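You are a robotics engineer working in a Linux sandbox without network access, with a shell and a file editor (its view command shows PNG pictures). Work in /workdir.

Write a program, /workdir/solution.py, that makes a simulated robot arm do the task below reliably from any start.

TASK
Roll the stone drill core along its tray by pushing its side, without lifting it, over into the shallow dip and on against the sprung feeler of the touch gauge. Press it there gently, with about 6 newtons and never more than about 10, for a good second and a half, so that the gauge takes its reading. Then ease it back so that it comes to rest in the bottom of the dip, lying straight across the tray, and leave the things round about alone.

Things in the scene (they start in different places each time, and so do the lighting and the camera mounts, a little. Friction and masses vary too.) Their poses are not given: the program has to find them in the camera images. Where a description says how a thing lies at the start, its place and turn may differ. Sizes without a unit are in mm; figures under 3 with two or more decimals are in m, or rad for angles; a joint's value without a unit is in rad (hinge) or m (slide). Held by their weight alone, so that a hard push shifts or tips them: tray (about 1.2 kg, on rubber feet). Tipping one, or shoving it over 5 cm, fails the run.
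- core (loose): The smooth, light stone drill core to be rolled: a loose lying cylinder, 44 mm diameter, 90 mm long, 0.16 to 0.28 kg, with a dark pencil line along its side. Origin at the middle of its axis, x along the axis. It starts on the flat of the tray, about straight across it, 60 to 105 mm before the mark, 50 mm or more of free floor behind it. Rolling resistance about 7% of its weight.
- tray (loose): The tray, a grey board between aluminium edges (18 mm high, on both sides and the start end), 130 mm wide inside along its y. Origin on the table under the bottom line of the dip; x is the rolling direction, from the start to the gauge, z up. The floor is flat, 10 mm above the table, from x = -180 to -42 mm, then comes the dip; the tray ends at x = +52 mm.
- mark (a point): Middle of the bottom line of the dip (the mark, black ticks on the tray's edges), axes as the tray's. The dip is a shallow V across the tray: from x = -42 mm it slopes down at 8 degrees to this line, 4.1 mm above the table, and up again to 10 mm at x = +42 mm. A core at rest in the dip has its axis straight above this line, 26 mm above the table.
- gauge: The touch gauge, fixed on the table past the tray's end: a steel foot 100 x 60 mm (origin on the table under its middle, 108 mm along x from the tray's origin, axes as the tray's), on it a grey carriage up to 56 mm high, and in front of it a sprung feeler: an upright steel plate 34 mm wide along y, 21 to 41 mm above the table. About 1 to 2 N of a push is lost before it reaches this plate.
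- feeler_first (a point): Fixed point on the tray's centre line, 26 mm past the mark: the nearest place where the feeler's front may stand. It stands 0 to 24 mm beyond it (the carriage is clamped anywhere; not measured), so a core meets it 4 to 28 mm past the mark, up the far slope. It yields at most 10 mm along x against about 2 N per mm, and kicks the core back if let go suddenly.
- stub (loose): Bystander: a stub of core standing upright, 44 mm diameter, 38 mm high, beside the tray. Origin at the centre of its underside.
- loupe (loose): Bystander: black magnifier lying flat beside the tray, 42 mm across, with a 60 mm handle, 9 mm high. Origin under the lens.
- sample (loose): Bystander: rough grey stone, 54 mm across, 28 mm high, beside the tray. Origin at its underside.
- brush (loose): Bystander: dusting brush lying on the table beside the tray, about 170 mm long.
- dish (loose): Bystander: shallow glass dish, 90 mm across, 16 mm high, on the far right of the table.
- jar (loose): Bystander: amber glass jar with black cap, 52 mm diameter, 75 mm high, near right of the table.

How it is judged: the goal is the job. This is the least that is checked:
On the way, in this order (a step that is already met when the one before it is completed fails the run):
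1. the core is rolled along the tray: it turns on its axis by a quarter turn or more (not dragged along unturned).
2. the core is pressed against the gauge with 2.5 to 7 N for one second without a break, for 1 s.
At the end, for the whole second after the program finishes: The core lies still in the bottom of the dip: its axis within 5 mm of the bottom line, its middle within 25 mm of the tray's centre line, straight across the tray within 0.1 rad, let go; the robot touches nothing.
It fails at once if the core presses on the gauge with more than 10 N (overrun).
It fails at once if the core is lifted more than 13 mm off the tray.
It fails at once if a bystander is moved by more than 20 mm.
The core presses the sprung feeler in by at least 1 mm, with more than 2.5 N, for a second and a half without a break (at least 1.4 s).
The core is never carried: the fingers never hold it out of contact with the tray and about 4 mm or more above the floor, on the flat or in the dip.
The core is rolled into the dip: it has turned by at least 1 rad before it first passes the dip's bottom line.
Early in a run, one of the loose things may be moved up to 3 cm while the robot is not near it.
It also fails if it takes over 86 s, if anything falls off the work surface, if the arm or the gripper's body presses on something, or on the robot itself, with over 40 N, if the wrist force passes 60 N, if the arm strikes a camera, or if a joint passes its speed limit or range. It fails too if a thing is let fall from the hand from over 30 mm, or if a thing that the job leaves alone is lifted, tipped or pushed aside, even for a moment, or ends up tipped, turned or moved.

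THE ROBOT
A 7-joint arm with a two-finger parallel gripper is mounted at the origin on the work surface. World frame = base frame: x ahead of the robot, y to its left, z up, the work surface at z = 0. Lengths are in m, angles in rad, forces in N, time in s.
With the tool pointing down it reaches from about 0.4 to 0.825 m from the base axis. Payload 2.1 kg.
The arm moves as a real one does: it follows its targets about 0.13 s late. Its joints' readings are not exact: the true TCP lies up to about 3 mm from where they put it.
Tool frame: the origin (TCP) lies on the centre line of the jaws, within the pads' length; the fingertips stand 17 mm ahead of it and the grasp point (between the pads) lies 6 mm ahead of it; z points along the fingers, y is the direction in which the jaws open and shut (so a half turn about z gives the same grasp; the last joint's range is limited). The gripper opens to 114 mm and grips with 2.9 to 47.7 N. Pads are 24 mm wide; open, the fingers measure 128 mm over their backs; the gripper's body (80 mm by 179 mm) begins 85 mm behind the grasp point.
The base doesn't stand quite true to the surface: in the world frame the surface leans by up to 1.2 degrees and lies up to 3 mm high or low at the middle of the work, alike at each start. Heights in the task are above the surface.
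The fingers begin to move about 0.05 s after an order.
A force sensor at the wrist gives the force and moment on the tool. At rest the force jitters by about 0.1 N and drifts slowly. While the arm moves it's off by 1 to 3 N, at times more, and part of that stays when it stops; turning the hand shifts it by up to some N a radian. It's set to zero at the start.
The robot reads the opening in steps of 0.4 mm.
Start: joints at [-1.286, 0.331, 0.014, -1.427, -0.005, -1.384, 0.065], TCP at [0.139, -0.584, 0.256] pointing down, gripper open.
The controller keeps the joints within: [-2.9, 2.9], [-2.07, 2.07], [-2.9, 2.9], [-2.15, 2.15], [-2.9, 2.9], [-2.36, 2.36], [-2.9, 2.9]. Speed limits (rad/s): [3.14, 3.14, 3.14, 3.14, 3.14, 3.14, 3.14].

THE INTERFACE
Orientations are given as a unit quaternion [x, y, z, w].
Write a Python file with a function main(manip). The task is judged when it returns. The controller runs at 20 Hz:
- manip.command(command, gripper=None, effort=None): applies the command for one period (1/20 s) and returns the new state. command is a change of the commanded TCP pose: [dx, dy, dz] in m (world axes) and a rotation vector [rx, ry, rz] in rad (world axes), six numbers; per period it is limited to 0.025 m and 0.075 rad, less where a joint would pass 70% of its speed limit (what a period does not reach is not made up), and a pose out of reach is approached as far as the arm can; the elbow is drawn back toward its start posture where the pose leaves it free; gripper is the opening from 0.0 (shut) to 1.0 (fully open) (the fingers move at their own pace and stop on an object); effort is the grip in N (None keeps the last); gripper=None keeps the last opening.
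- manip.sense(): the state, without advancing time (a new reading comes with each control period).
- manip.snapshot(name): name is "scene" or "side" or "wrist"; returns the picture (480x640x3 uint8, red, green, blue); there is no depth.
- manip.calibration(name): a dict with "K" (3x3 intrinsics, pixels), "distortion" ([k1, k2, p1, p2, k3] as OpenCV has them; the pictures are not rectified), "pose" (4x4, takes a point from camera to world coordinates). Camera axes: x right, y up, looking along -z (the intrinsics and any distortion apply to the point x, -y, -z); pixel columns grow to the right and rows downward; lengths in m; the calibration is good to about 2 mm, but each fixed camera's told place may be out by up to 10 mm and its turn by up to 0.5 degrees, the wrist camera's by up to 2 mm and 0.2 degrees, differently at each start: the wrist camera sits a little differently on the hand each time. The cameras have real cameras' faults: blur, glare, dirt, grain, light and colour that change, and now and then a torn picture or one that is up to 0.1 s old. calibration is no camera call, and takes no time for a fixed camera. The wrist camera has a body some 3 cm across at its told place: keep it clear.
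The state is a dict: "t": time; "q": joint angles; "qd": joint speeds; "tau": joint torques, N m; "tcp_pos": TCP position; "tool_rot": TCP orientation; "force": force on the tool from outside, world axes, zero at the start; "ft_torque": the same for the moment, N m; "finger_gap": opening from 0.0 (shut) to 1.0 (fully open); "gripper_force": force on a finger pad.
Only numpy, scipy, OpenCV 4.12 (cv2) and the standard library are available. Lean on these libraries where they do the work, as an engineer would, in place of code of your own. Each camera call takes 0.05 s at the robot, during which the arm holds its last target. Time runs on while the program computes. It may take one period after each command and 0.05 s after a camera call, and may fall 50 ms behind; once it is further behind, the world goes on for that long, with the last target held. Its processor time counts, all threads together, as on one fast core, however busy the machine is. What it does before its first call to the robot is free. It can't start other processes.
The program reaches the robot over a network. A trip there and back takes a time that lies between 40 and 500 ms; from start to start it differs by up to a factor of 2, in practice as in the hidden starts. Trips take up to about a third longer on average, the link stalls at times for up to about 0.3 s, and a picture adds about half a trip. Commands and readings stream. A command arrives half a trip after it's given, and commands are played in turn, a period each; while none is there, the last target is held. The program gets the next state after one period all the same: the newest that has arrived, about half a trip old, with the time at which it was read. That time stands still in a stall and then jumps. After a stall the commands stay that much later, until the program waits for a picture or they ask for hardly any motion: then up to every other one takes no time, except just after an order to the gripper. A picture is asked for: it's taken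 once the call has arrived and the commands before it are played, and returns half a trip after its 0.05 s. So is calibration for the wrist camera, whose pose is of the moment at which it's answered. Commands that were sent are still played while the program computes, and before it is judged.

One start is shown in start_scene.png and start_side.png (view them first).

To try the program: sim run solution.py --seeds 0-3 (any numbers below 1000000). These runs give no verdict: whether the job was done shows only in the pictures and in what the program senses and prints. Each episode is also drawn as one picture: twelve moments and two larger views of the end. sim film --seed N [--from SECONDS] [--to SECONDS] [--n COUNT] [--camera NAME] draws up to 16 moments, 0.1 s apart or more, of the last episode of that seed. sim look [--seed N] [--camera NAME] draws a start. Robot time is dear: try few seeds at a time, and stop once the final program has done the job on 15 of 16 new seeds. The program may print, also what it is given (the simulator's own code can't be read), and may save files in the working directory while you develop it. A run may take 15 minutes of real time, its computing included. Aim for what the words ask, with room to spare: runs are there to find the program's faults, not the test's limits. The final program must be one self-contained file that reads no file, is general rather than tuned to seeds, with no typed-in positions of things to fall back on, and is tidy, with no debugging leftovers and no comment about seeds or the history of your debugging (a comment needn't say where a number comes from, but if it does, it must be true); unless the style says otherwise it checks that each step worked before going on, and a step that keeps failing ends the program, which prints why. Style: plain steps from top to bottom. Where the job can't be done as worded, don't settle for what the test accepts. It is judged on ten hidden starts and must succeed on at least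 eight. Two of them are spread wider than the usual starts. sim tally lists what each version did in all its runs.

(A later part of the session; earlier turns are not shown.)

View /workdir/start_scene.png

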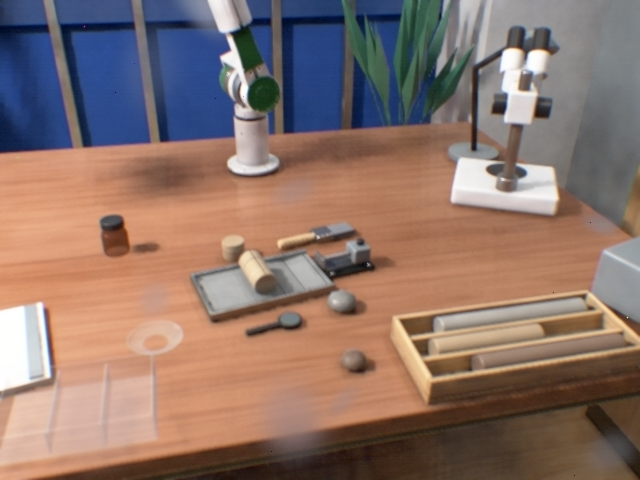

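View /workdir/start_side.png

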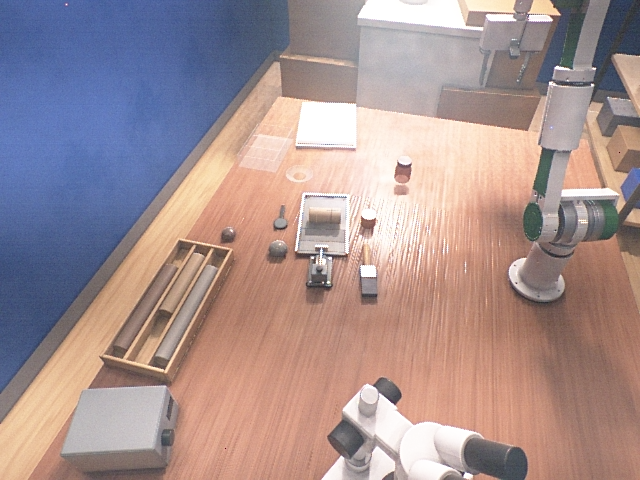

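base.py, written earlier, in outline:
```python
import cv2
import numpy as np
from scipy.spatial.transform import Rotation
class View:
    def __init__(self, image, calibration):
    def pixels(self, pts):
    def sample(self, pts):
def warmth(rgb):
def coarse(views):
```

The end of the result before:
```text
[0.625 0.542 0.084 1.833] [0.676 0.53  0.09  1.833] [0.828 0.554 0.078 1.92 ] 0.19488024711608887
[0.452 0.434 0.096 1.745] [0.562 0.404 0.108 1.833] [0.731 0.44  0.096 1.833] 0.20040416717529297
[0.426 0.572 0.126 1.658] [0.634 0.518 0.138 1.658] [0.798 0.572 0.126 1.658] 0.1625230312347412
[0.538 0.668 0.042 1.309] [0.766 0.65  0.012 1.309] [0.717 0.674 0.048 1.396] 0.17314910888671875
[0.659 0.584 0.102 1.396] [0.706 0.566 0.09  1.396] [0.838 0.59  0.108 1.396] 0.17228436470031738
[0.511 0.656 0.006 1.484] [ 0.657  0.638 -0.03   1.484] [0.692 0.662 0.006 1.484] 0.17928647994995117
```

```bash
cd /workdir; cat base.py > p1.py; cat >> p1.py <<'E'
import pickle,time
def down(yaw): return Rotation.from_euler('xz',[np.pi,yaw])
def main(m):
    np.set_printoptions(precision=4,suppress=True,linewidth=200)
    D={}
    def snap(n,k):
        im=m.snapshot(n);c=m.calibration(n);D[k]=(im,c,m.sense());return View(im,c)
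    (sc,x,y,yaw),_=coarse([snap('scene','scene'),snap('side','side')]);print(sc,x,y,yaw)
    def wait(n):
        for _ in range(n): s=m.command(np.zeros(6))
        return s
    def move(p,R,v=.25,g=None):
        s=m.sense();p0=s['tcp_pos'];rv=(R*Rotation.from_quat(s['tool_rot']).inv()).as_rotvec()
        if rv[2]<-2: rv=rv*(1-2*np.pi/np.linalg.norm(rv))
        n=int(max(np.linalg.norm(p-p0)/v,np.linalg.norm(rv)/.8,.4)*20)
        pol=lambda p:np.array([np.hypot(*p[:2]),np.arctan2(p[1],p[0]),p[2]])
        a,b=pol(p0),pol(p);last=p0;ls=0
        for i in range(1,n+1):
            u=.5-.5*np.cos(np.pi*i/n);c=a+(b-a)*u;q=np.array([c[0]*np.cos(c[1]),c[0]*np.sin(c[1]),c[2]])
            m.command(np.r_[q-last,rv*(u-ls)],gripper=g);last=q;ls=u;g=None
        s=wait(20);print(s['t'],s['tcp_pos']-p,(R*Rotation.from_quat(s['tool_rot']).inv()).as_rotvec(),s['q'],s['force'])
    ex=np.array([np.cos(yaw),np.sin(yaw),0]);o=np.array([x,y,0])
    move(o-.07*ex+[0,0,.17],down(yaw));snap('wrist','w0')
    move(o-.08*ex+[0,0,.10],down(yaw));snap('wrist','w1')
    move(o-.15*ex+[0,0,.10],down(yaw));snap('wrist','w2')
    move(o-.15*ex+[0,0,.085],down(yaw),g=.4);snap('wrist','w3');snap('scene','s3');snap('side','d3')
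    pickle.dump(D,open(f'd/a_{x:.3f}_{y:.3f}.pkl','wb'))
E
sim run p1.py --seeds 1,2,4; ls d
```

```text
seed 1: ran (14.69 s)
  peaks (forces smoothed over 0.04 s; joint_speed as a share of its limit): {'wrist_N': 1.9, 'joint_speed': 0.22}
  printed:
    0.7487245798110962 0.5540000000000003 0.09000000000000064 1.8325957145940461
    5.6417 [-0.0039 -0.0023  0.002 ] [-0.0047  0.0041  0.002 ] [-0.1669  0.2765  0.3266 -1.6943 -0.0904 -1.1814 -1.6486] [-1.3521  2.2208  0.0173]
    7.6917 [-0.0013 -0.0003 -0.0008] [ 0.0004 -0.0022  0.0001] [-0.0538  0.3735  0.1774 -1.7364 -0.075  -1.0404 -1.6828] [-1.3363  1.8765  0.0533]
    9.75 [0.0002 0.0002 0.    ] [-0.0003  0.0004 -0.    ] [-0.0966  0.4225  0.0873 -1.6622 -0.0407 -1.0582 -1.8296] [-1.2843  2.3187  0.4086]
    11.8 [-0.0006  0.     -0.0004] [-0.     -0.001  -0.0001] [-0.0666  0.4441  0.0479 -1.6706 -0.024  -1.0285 -1.8436] [-1.276   2.0491 -0.0852]
seed 2: ran (14.21 s)
  peaks (forces smoothed over 0.04 s; joint_speed as a share of its limit): {'wrist_N': 1.84, 'joint_speed': 0.22}
  printed:
    0.5781145095825195 0.45200000000000023 0.09600000000000064 1.7453292519943295
    5.475 [-0.004  -0.0023  0.0021] [-0.0044  0.0051  0.0021] [-0.1061  0.0677  0.2532 -1.9422 -0.0148 -1.1282 -1.5905] [-0.7471  0.2765  0.1025]
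    7.4667 [-0.0015  0.     -0.001 ] [ 0.0004 -0.0025 -0.0005] [ 0.0155  0.1806  0.1131 -1.9979 -0.0247 -0.9668 -1.605 ] [-0.6293  0.4559  0.007 ]
    9.4667 [0.0001 0.0001 0.0001] [-0.0001  0.0003 -0.0007] [-0.0325  0.2243  0.002  -1.9426 -0.0004 -0.9744 -1.7763] [-0.7155  0.3666 -0.0247]
    11.4667 [-0.0005  0.     -0.0003] [-0.     -0.0007  0.0001] [-0.0047  0.2491 -0.03   -1.9535  0.0091 -0.9399 -1.7845] [-0.6699  0.131   0.1057]
seed 4: ran (14.78 s, 0.06 s of it while the program computed)
  peaks (forces smoothed over 0.04 s; joint_speed as a share of its limit): {'wrist_N': 2.19, 'joint_speed': 0.19}
  printed:
    0.5782718658447266 0.6500000000000004 0.024000000000000576 1.3089969389957472
    5.125 [-0.004  -0.0019  0.002 ] [-0.0016  0.0058  0.0014] [-0.2855  0.3952  0.367  -1.5359 -0.1456 -1.2319 -1.2044] [ 2.0724  1.0105 -0.7493]
    7.425 [-0.0013  0.0004 -0.001 ] [-0.0001 -0.0025 -0.0008] [-0.1715  0.4762  0.2004 -1.5823 -0.1026 -1.0959 -1.2554] [ 2.03    1.0493 -0.0122]
    9.575 [-0.0001  0.0004 -0.0001] [-0.0002  0.0009 -0.0013] [-0.2132  0.4706  0.1059 -1.5886 -0.0539 -1.0844 -1.4038] [2.1665 0.5615 0.5267]
    11.7083 [-0.0006  0.0001 -0.0008] [-0.0002 -0.0018  0.0001] [-0.1835  0.4928  0.0651 -1.595  -0.0353 -1.0567 -1.4176] [ 2.2853  1.015  -0.0036]
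seed 1 drawn, picture: /workdir/pics/film_4_1.png
seed 2 drawn, picture: /workdir/pics/film_4_2.png
seed 4 drawn, picture: /workdir/pics/film_4_4.png
3 run
a_0.452_0.096.pkl
a_0.554_0.090.pkl
a_0.650_0.024.pkl
```

```bash
cd /workdir; python3 -c "
import cv2,numpy as np,pickle,glob
R=[]
for f in sorted(glob.glob('d/a_*')):
    D=pickle.load(open(f,'rb'));R.append(np.hstack([D[k][0] for k in ['w0','w1','w3']]))
cv2.imwrite('m.png',np.vstack(R)[...,::-1])
D=pickle.load(open('d/a_0.554_0.090.pkl','rb'))
cv2.imwrite('n.png',np.hstack([cv2.resize(D['s3'][0][60:340,180:440],None,fx=3.5,fy=3.5,interpolation=2),cv2.resize(D['d3'][0][60:340,200:460],None,fx=3.5,fy=3.5,interpolation=2)])[...,::-1])"
```

View /workdir/m.png

View /workdir/n.png

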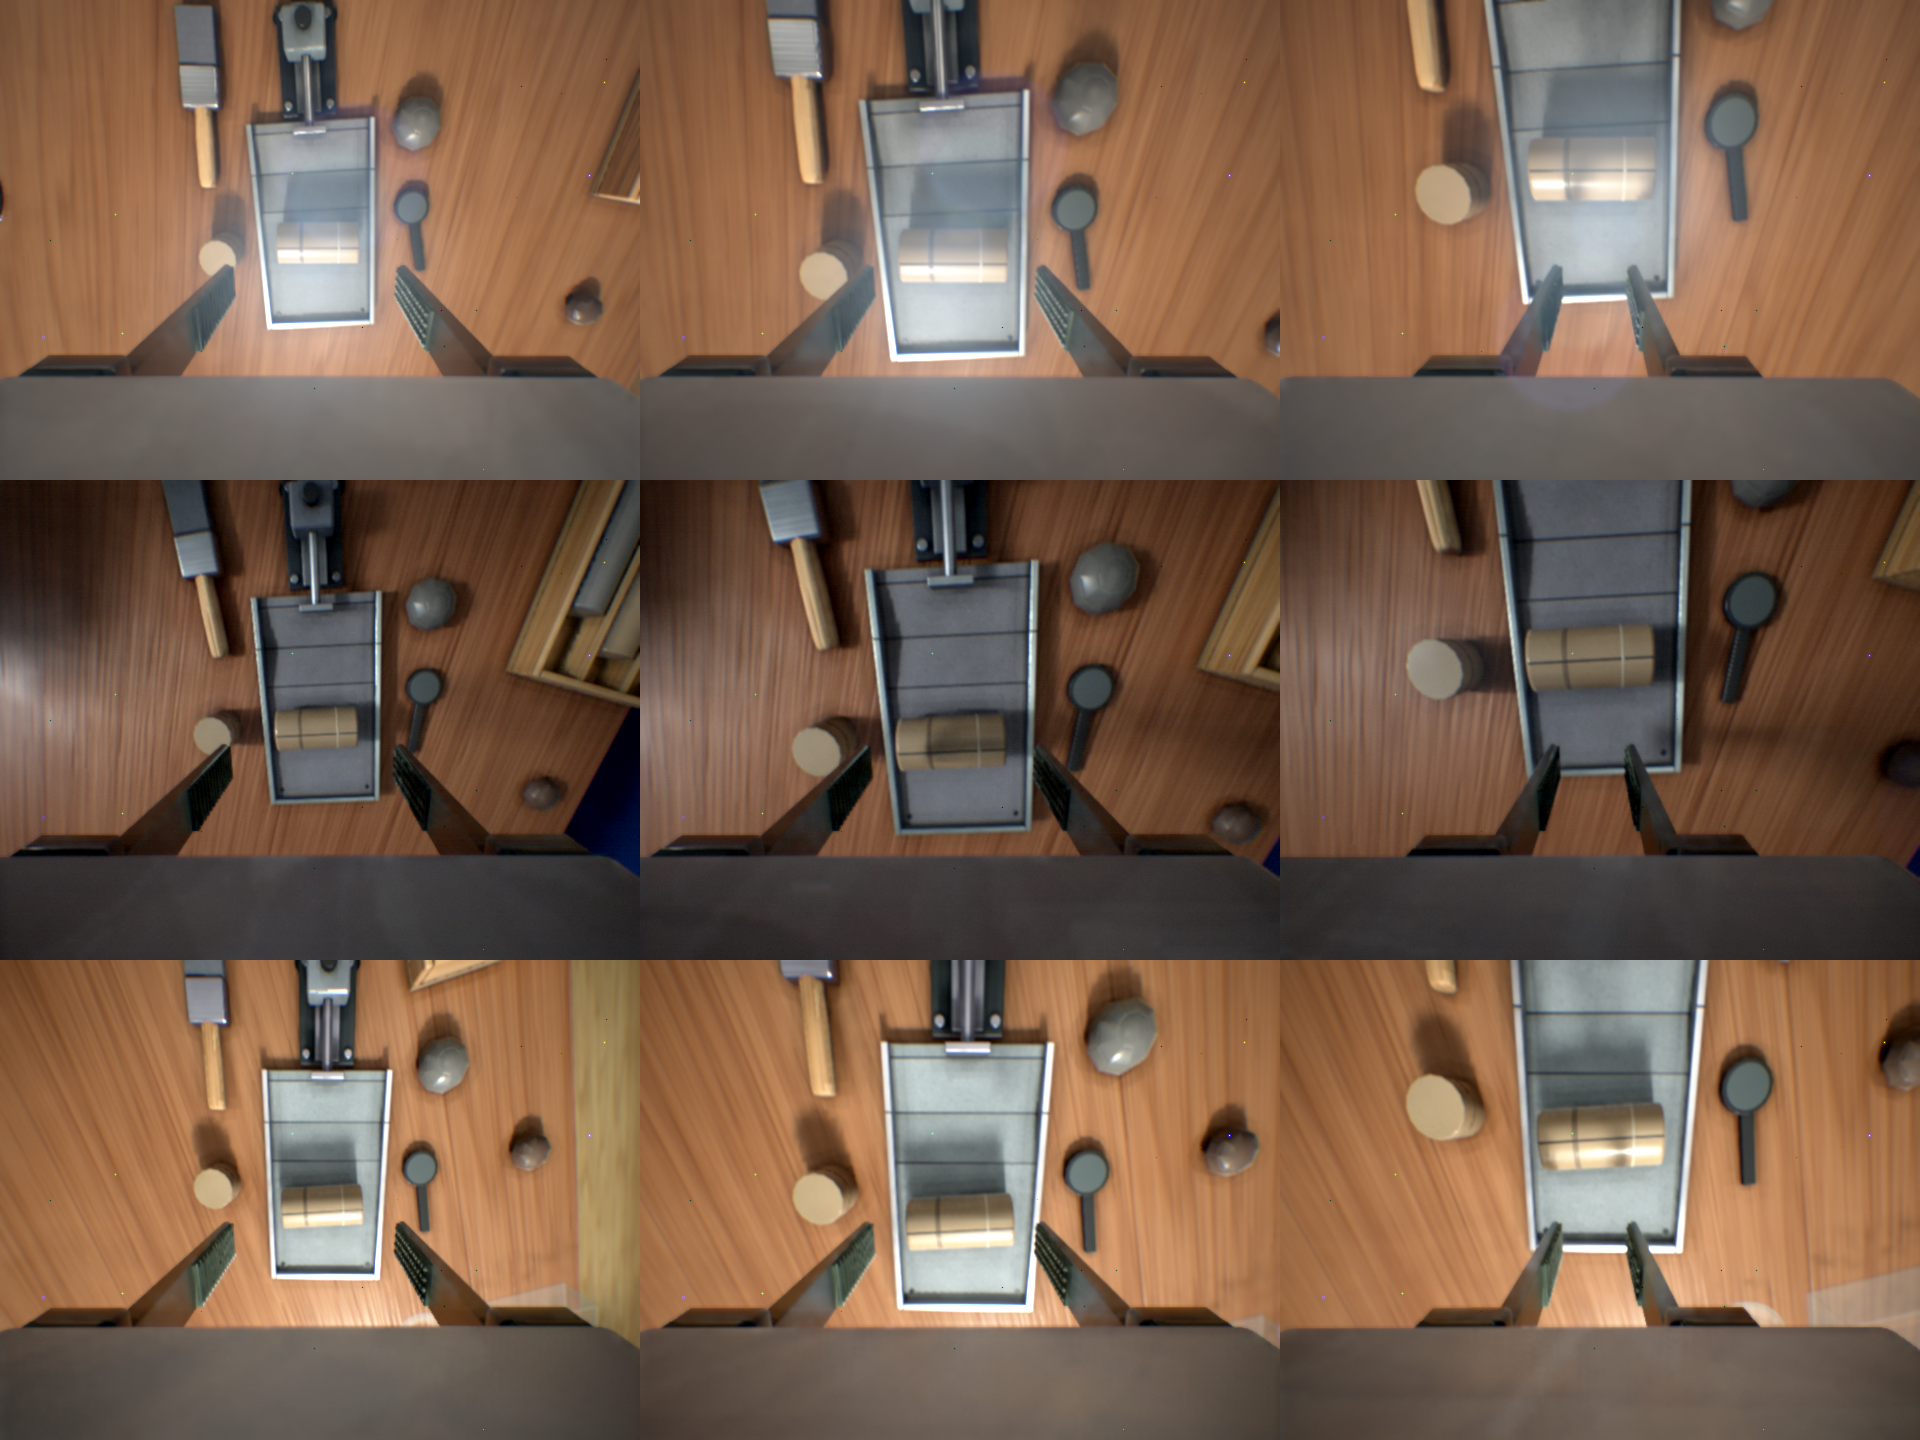

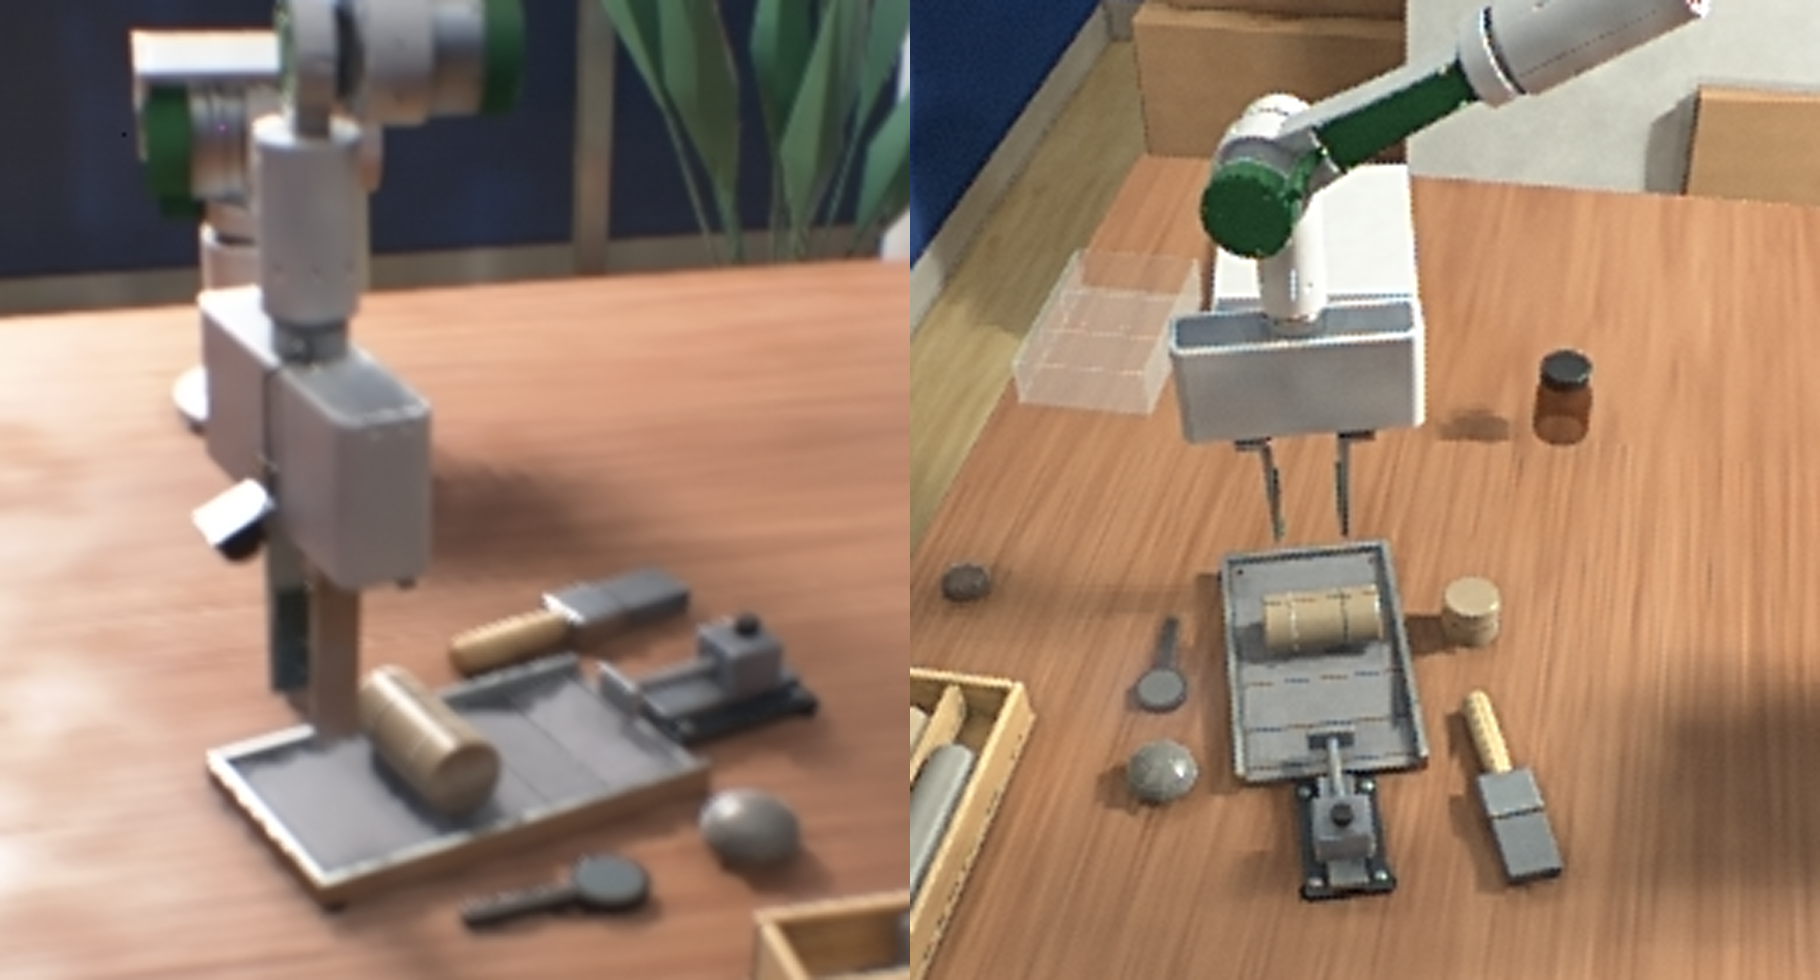

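```bash
cd /workdir; cat > vis.py <<'E'
from base import *
from scipy.optimize import least_squares
from scipy.ndimage import gaussian_filter1d
class Frame:
    def __init__(s,p):
        s.p=np.array(p,float); s.origin=s.p[:3]; s.rot=Rotation.from_euler('ZYX',s.p[3:6]); s.axes=s.rot.as_matrix()
    def world(s,q): return np.asarray(q)@s.axes.T+s.origin
    def local(s,q): return (np.asarray(q)-s.origin)@s.axes
def probes(W=.070,E=-.185):
    P=[]
    for x in np.arange(-.17,.045,.015):
        for s in (-1,1): P.append(((x,s*W,.018),(0,s,0),0))
    for y in np.arange(-.05,.051,.0125):
        P.append(((E,y,.018),(-1,0,0),0))
        P.append(((0,y,.0041),(1,0,0),1))
        P.append(((-.042,y,.010),(1,0,0),1))
        if abs(y)>.03: P.append(((.042,y,.010),(1,0,0),1))
    return [np.array(a) for a in zip(*P)]
def measure(v,T,reach):
    pts,nrm,line=probes()
    off=np.arange(-reach,reach,.00025)
    tan=np.cross(nrm,[0,0,1])
    prof=np.mean([v.sample(T.world(pts[:,None]+off[:,None]*nrm[:,None]+d*tan[:,None])) for d in np.linspace(-.005,.005,7)],0)
    edge=gaussian_filter1d(warmth(prof),4,axis=1,order=1,mode='nearest')
    lum=np.log(prof[...,1]+12)
    dark=gaussian_filter1d(lum,12,axis=1,mode='nearest')-gaussian_filter1d(lum,2,axis=1,mode='nearest')
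    k=np.where(line[:,None],dark,edge).argmax(1)
    return T.world(pts+off[k][:,None]*nrm)
def fit(views,T,free=False,tilt=.01):
    for reach in (.016,.008,.005):
        hits=[measure(v,T,reach) for v in views]
        def res(p):
            F=Frame(p);pts,nrm,line=probes(*p[6:]);r=[]
            for v,h in zip(views,hits):
                e=F.local(v.eye);d=F.local(h)-e
                q=e+d*((pts[:,2]-e[2])/d[:,2])[:,None]
                r.append(((q-pts)*nrm).sum(1)*1000)
            return np.r_[np.concatenate(r),p[2]/.01,p[4:6]/tilt*.5]
        s=least_squares(res,np.r_[T.p[:6],[.070,-.185] if free else []],loss='cauchy',f_scale=reach*120,x_scale=.01)
        T=Frame(s.x)
    return T,s.fun
if __name__=='__main__':
    import pickle,glob
    np.set_printoptions(precision=4,suppress=True,linewidth=200)
    R=[]
    for f in sorted(glob.glob('d/a_*')):
        D=pickle.load(open(f,'rb'));V={k:View(*D[k][:2]) for k in D}
        (sc,x,y,yaw),_=coarse([V['scene'],V['side']])
        T0=Frame([x,y,0,yaw,0,0])
        for ks,free in [(['w0'],0),(['w1'],0),(['w2'],0),(['w3'],0),(['w0','w1','w2'],1),(['w0','w1','w2'],0)]:
            T,r=fit([V[k] for k in ks],T0,free);print(ks,T.p,np.mean(abs(r)<1),np.median(abs(r)))
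        X,Y=np.meshgrid(np.arange(-.2,.1,.00033),np.arange(.085,-.085,-.00033))
        a=V['w1'].sample(T.world(np.dstack([X,Y,X*0+.018])))
        R.append(np.hstack([a,np.dstack([warmth(a)*180+60]*3)]))
    cv2.imwrite('m.png',np.vstack(R)[...,::-1])
E
python3 vis.py
```

View /workdir/m.png

```text
['w0'] [ 0.4448  0.09    0.0025  1.7955 -0.0113  0.0037] 0.953125 0.21551971676521398
['w1'] [ 0.4452  0.0898  0.0019  1.7953 -0.0101  0.0031] 0.953125 0.1887779588642466
['w2'] [ 0.4447  0.0893  0.0025  1.7949 -0.0124  0.001 ] 0.96875 0.23871466809617659
['w3'] [ 0.4444  0.0894  0.0017  1.795  -0.0095  0.0007] 0.921875 0.18263422023353723
['w0', 'w1', 'w2'] [ 0.4448  0.0898  0.0006  1.7952 -0.0114  0.0019  0.0706 -0.1861] 0.9623655913978495 0.23225271470420777
['w0', 'w1', 'w2'] [ 0.445   0.0897  0.0019  1.7947 -0.0093  0.0037] 0.9623655913978495 0.25838164472315184
['w0'] [ 0.5516  0.092   0.008   1.8745 -0.0318 -0.0063] 0.828125 0.4613615009650754
['w1'] [ 0.552   0.0914  0.0062  1.8715 -0.0284 -0.0072] 0.90625 0.2546880256890607
['w2'] [ 0.5516  0.0906  0.005   1.8747 -0.0137 -0.0062] 0.9375 0.4091945166045108
['w3'] [ 0.5526  0.0904  0.0057  1.8761 -0.0077  0.0033] 0.8125 0.1927979206974989
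['w0', 'w1', 'w2'] [ 0.5517  0.0913  0.0016  1.8755 -0.0159 -0.0115  0.0716 -0.1867] 0.946236559139785 0.26359758979722925
['w0', 'w1', 'w2'] [ 0.5517  0.0912  0.0057  1.8731 -0.0242 -0.0082] 0.7903225806451613 0.4963010774701494
['w0'] [ 0.6596  0.0258  0.0047  1.3037 -0.0176 -0.0271] 0.953125 0.2906251988065364
['w1'] [ 0.6597  0.0255  0.0038  1.3034 -0.0183 -0.0226] 0.953125 0.24895525104603716
['w2'] [ 0.6601  0.0247  0.0038  1.3026 -0.0153 -0.0102] 0.921875 0.26820710984168383
['w3'] [ 0.66    0.0248  0.0038  1.3035 -0.0145 -0.0027] 0.875 0.18701923529521047
['w0', 'w1', 'w2'] [ 0.6599  0.0255  0.0007  1.3037 -0.0157 -0.0234  0.0711 -0.1869] 0.956989247311828 0.2012583474972629
['w0', 'w1', 'w2'] [ 0.6598  0.0253  0.0037  1.3036 -0.0158 -0.0267] 0.9247311827956989 0.28970332453234077
[ WARN:0@2.498] global loadsave.cpp:1063 imwrite_ Unsupported depth image for selected encoder is fallbacked to CV_8U.
```

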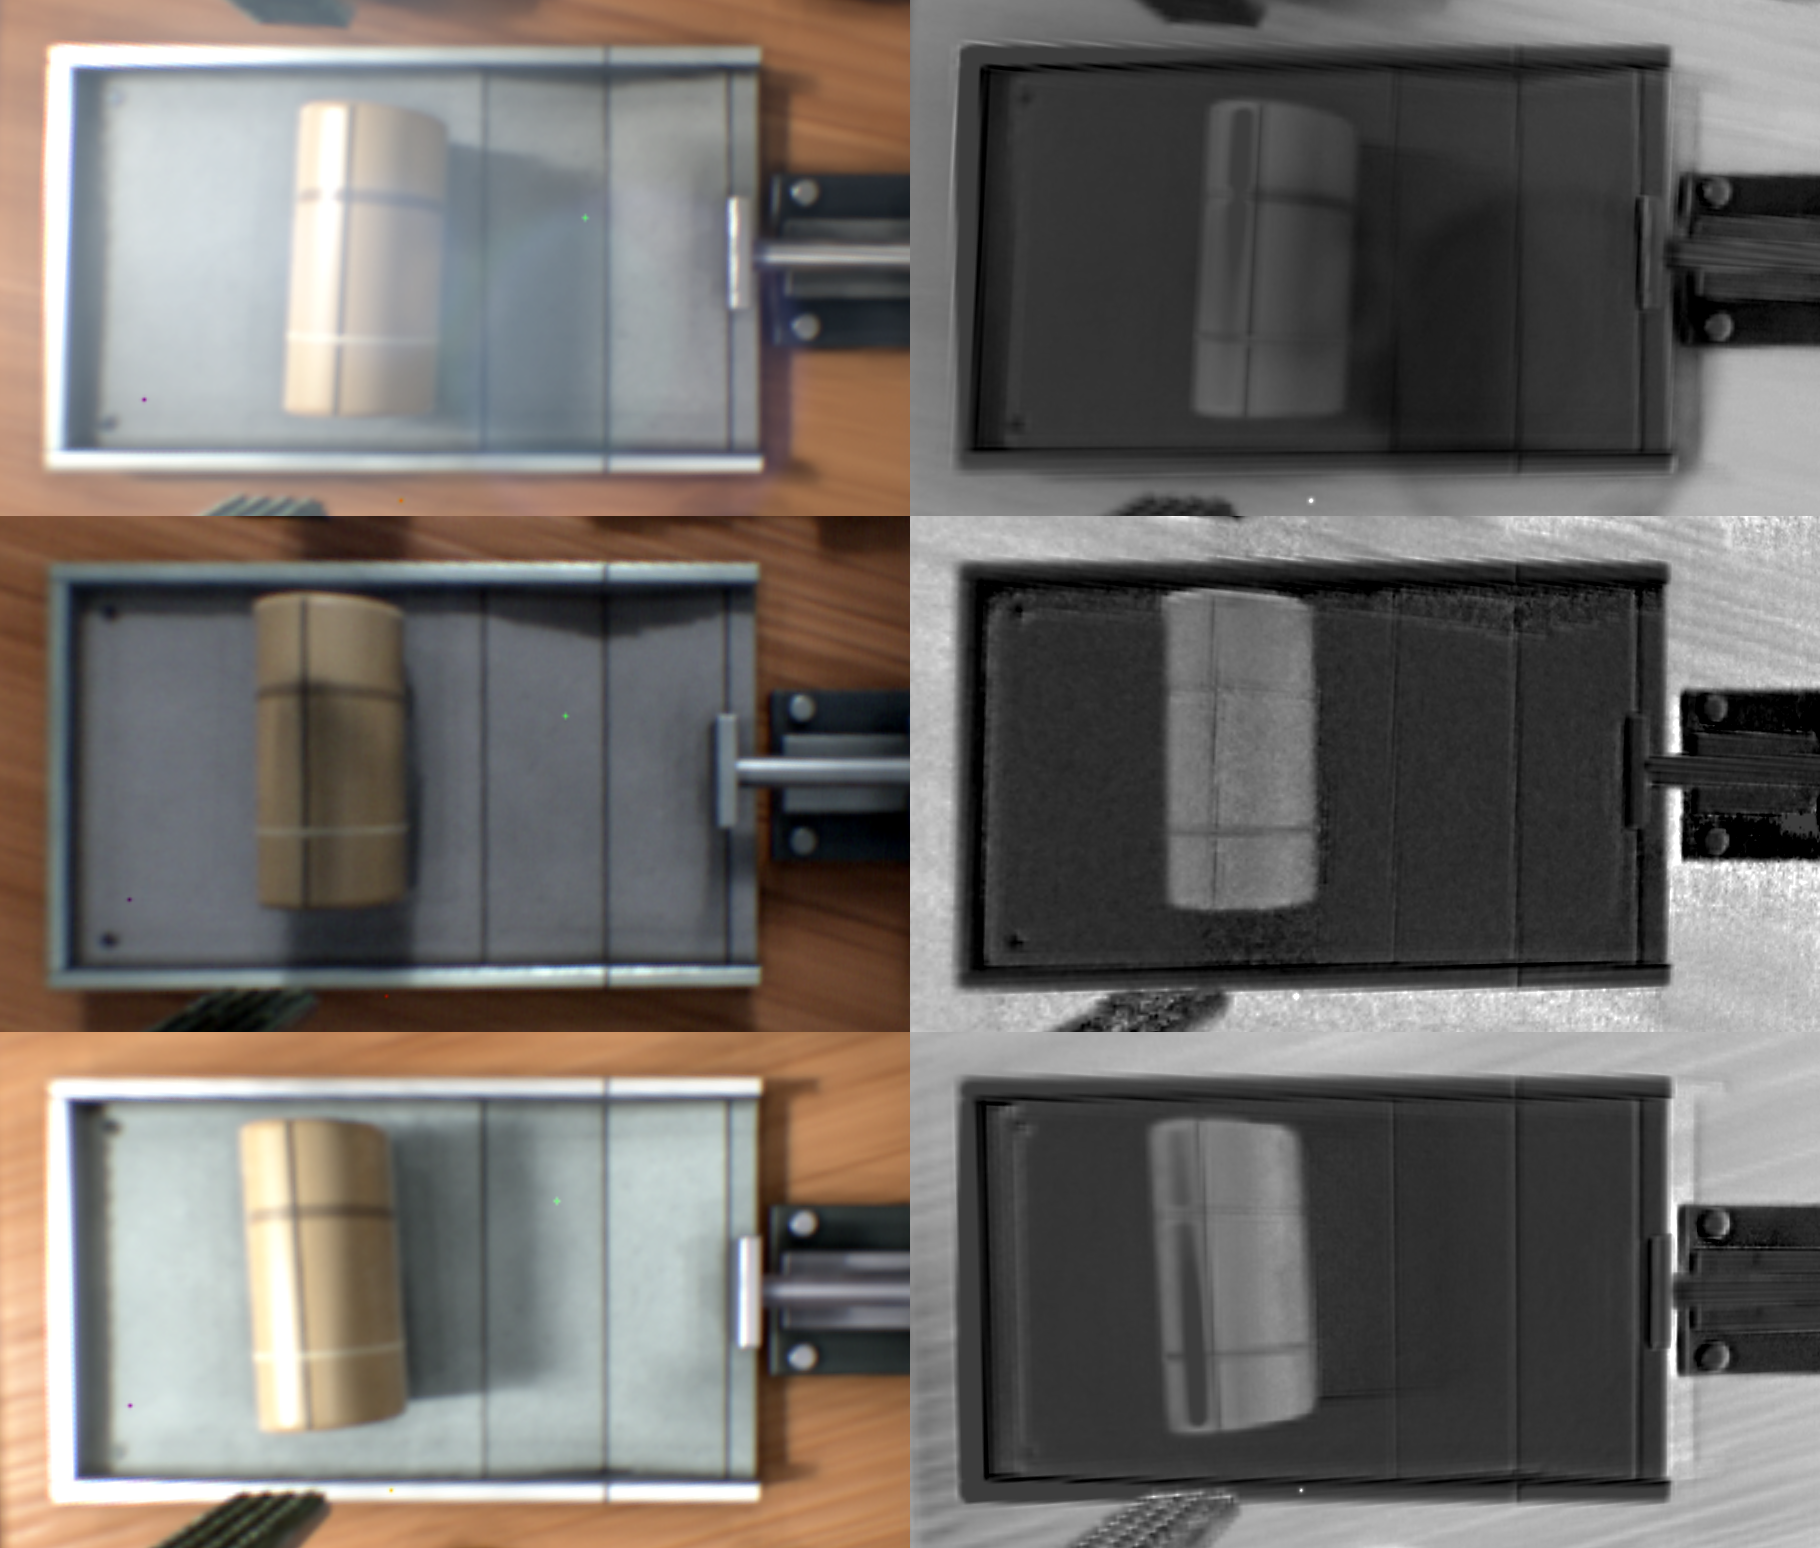

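```bash
cd /workdir; cat > core.txt <<'E'
def axis_h(x): return .032-np.clip(.042-abs(x),0,None)*np.tan(np.radians(8))
def find_core(v,T):
    c=.001;xs=np.arange(-.178,.05,c);ys=np.arange(-.072,.0725,c);X,Y=np.meshgrid(xs,ys)
    w=warmth(cv2.GaussianBlur(v.sample(T.world(np.dstack([X,Y,axis_h(X)]))),(0,0),1))
    tm=np.zeros((97,61),np.float32);tm[3:-3,8:-8]=1
    _,s,_,(i,j)=cv2.minMaxLoc(cv2.matchTemplate(w,tm,cv2.TM_CCOEFF_NORMED))
    return xs[i+30],ys[j+48],s
E
python3 - <<'E'
v=open('vis.py').read().split("if __name__")[0].replace('from base import *','').replace('W=.070,E=-.185','W=.071,E=-.186')
p=open('p1.py').read()
b=open('base.py').read()
head=p[len(b):].split("    move(o-.07")[0]
open('p2.py','w').write(b+v+open('core.txt').read()+head+'''
    move(o-.07*ex+[0,0,.15],down(yaw));a=snap('wrist','w0')
    move(o-.11*ex+[0,0,.09],down(yaw));b=snap('wrist','w1')
    T,r=fit([a,b],Frame([x,y,0,yaw,0,0]));cx,cy,s=find_core(b,T);print(T.p,cx,cy,s);D['T']=T.p
    R=down(T.p[3]);L=[]
    move(T.world([cx-.044,cy,.09]),R,g=.52)
    move(T.world([cx-.044,cy,.040]),R,v=.04);snap('wrist','w2')
    cur=np.array([cx-.044,cy,.040])
    def step(d):
        cur[:]+=d;s=m.command(np.r_[T.axes@d,0,0,0]);L.append(np.r_[s['t'],cur,T.local(s['tcp_pos']),s['force']@T.axes,s['ft_torque']@T.axes,s['tau']]);return -L[-1][7]
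    def go(x,z,v):
        d=np.array([x,cy,z])-cur;n=int(np.linalg.norm(d)/v*20)+1
        for _ in range(n): step(d/n)
    def rest(n): return np.mean([step(np.zeros(3)) for _ in range(n)][-6:])
    rest(10)
    go(-.050-.034,.040,.012);rest(15);snap('wrist','w3')
    go(-.008-.034,.035,.012);f0=rest(25);snap('wrist','w4')
    while cur[0]<0 and step(np.array([.0001,0,0]))-f0<4: pass
    f=rest(25);snap('wrist','w5')
    go(cur[0]+np.clip((6-f+f0)/2000,-.001,.001),.035,.001);rest(50);snap('wrist','w6')
    go(cur[0]-.006,.035,.002);go(-.042,.035,.005);rest(20);snap('wrist','w7')
    go(-.045,.09,.04);rest(15);print(find_core(snap('wrist','w8'),T))
    D['L']=np.array(L)
    pickle.dump(D,open(f'd/b_{x:.3f}_{y:.3f}.pkl','wb'))
''')
E
cat > plot.py <<'E'
import cv2,numpy as np
def plot(t,Y,lo,hi,W=1800,H=420,st=1):
    im=np.full((H,W,3),255,np.uint8);X=lambda a:(a-t.min())/(np.ptp(t))*(W-50)+40;Z=lambda a:H-15-(a-lo)/(hi-lo)*(H-25)
    for v in np.arange(lo,hi+.01,st): cv2.line(im,(40,int(Z(v))),(W,int(Z(v))),(220,)*3);cv2.putText(im,f'{v:g}',(2,int(Z(v))+4),0,.45,(0,0,0))
    for v in np.arange(np.ceil(t.min()),t.max()): cv2.line(im,(int(X(v)),0),(int(X(v)),H),(230,)*3);cv2.putText(im,f'{v:g}',(int(X(v)),H-2),0,.4,(0,0,0))
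    for y,c in zip(Y,[(0,0,255),(0,160,0),(255,0,0),(0,0,0),(200,0,200),(0,160,220)]): cv2.polylines(im,[np.c_[X(t),Z(y)].astype(np.int32)],0,c,1,16)
    return im
E
sim run p2.py --seeds 1,4; python3 -c "
from plot import *
import pickle,glob
P=[];I=[]
for f in sorted(glob.glob('d/b_*')):
    D=pickle.load(open(f,'rb'));L=D['L'];P.append(plot(L[:,0],[-L[:,7],L[:,8],L[:,9],(L[:,1]+.034)*100,(L[:,1]-L[:,4])*1000,L[:,11]*5],-7,9,H=600))
    I+=[D[k][0][:380,130:510] for k in ['w2','w3','w4','w6','w7']]
cv2.imwrite('m.png',np.vstack(P));cv2.imwrite('n.png',np.vstack([np.hstack(I[:5]),np.hstack(I[5:])])[...,::-1])"
```

View /workdir/m.png

View /workdir/n.png

```text
seed 1: ran (54.09 s)
  peaks (forces smoothed over 0.04 s; joint_speed as a share of its limit): {'wrist_N': 6.42, 'joint_speed': 0.22}
  printed:
    0.7487245798110962 0.5540000000000003 0.09000000000000064 1.8325957145940461
    5.6417 [-0.004  -0.0023  0.002 ] [-0.0047  0.0041  0.002 ] [-0.1656  0.2936  0.3259 -1.7202 -0.0977 -1.1395 -1.6428] [-1.36    2.2053 -0.0089]
    7.6917 [-0.0006  0.0005 -0.0005] [ 0.     -0.0009 -0.002 ] [-0.0971  0.3995  0.1712 -1.7231 -0.0775 -1.0265 -1.7335] [-1.3262  1.8785 -0.0354]
    [ 0.5518  0.0913  0.0029  1.8746 -0.0169 -0.0116] -0.08599999999999991 0.002000000000000071 0.8927081227302551
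    9.75 [-0.0001  0.0002  0.    ] [ 0.     -0.0003 -0.0004] [-0.0723  0.4197  0.0985 -1.69   -0.0467 -1.0344 -1.8334] [-1.3334  2.173   0.3757]
    12.0 [-0.0012 -0.0002 -0.0008] [ 0.     -0.0019  0.0004] [-0.0221  0.488   0.0348 -1.7215 -0.0203 -0.9345 -1.8535] [-1.0286  1.5859 -0.2116]
    (np.float64(1.6653345369377348e-16), np.float64(0.003000000000000072), 0.8824422359466553)
seed 4: ran (58.41 s)
  peaks (forces smoothed over 0.04 s; joint_speed as a share of its limit): {'wrist_N': 5.91, 'joint_speed': 0.19}
  printed:
    0.5782718658447266 0.6500000000000004 0.024000000000000576 1.3089969389957472
    5.0667 [-0.0041 -0.0021  0.002 ] [-0.0018  0.0058  0.0017] [-0.2855  0.4102  0.366  -1.5618 -0.1526 -1.1921 -1.1989] [ 1.7907  1.1775 -0.3513]
    7.3833 [-0.0008  0.0009 -0.0008] [-0.0005 -0.0012 -0.0012] [-0.2116  0.4785  0.191  -1.6033 -0.0993 -1.0705 -1.3039] [ 2.0458  0.7852 -0.0763]
    [ 0.6595  0.0255  0.0008  1.3045 -0.01   -0.0149] -0.08899999999999991 0.008000000000000076 0.7474157810211182
    9.5 [-0.0011  0.0003 -0.0003] [-0.0001 -0.0014 -0.0005] [-0.1844  0.4813  0.1103 -1.5993 -0.0583 -1.0657 -1.3631] [1.9766 0.588  0.123 ]
    11.7 [ 0.     -0.0002 -0.0004] [-0.0001 -0.0004  0.0005] [-0.1411  0.5477  0.0515 -1.6246 -0.0324 -0.9705 -1.3828] [ 2.001   1.0742 -0.2109]
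    (np.float64(-0.0009999999999998344), np.float64(0.017000000000000084), 0.7951580286026001)
seed 1 drawn, picture: /workdir/pics/film_6_1.png
seed 4 drawn, picture: /workdir/pics/film_6_4.png
2 run
```

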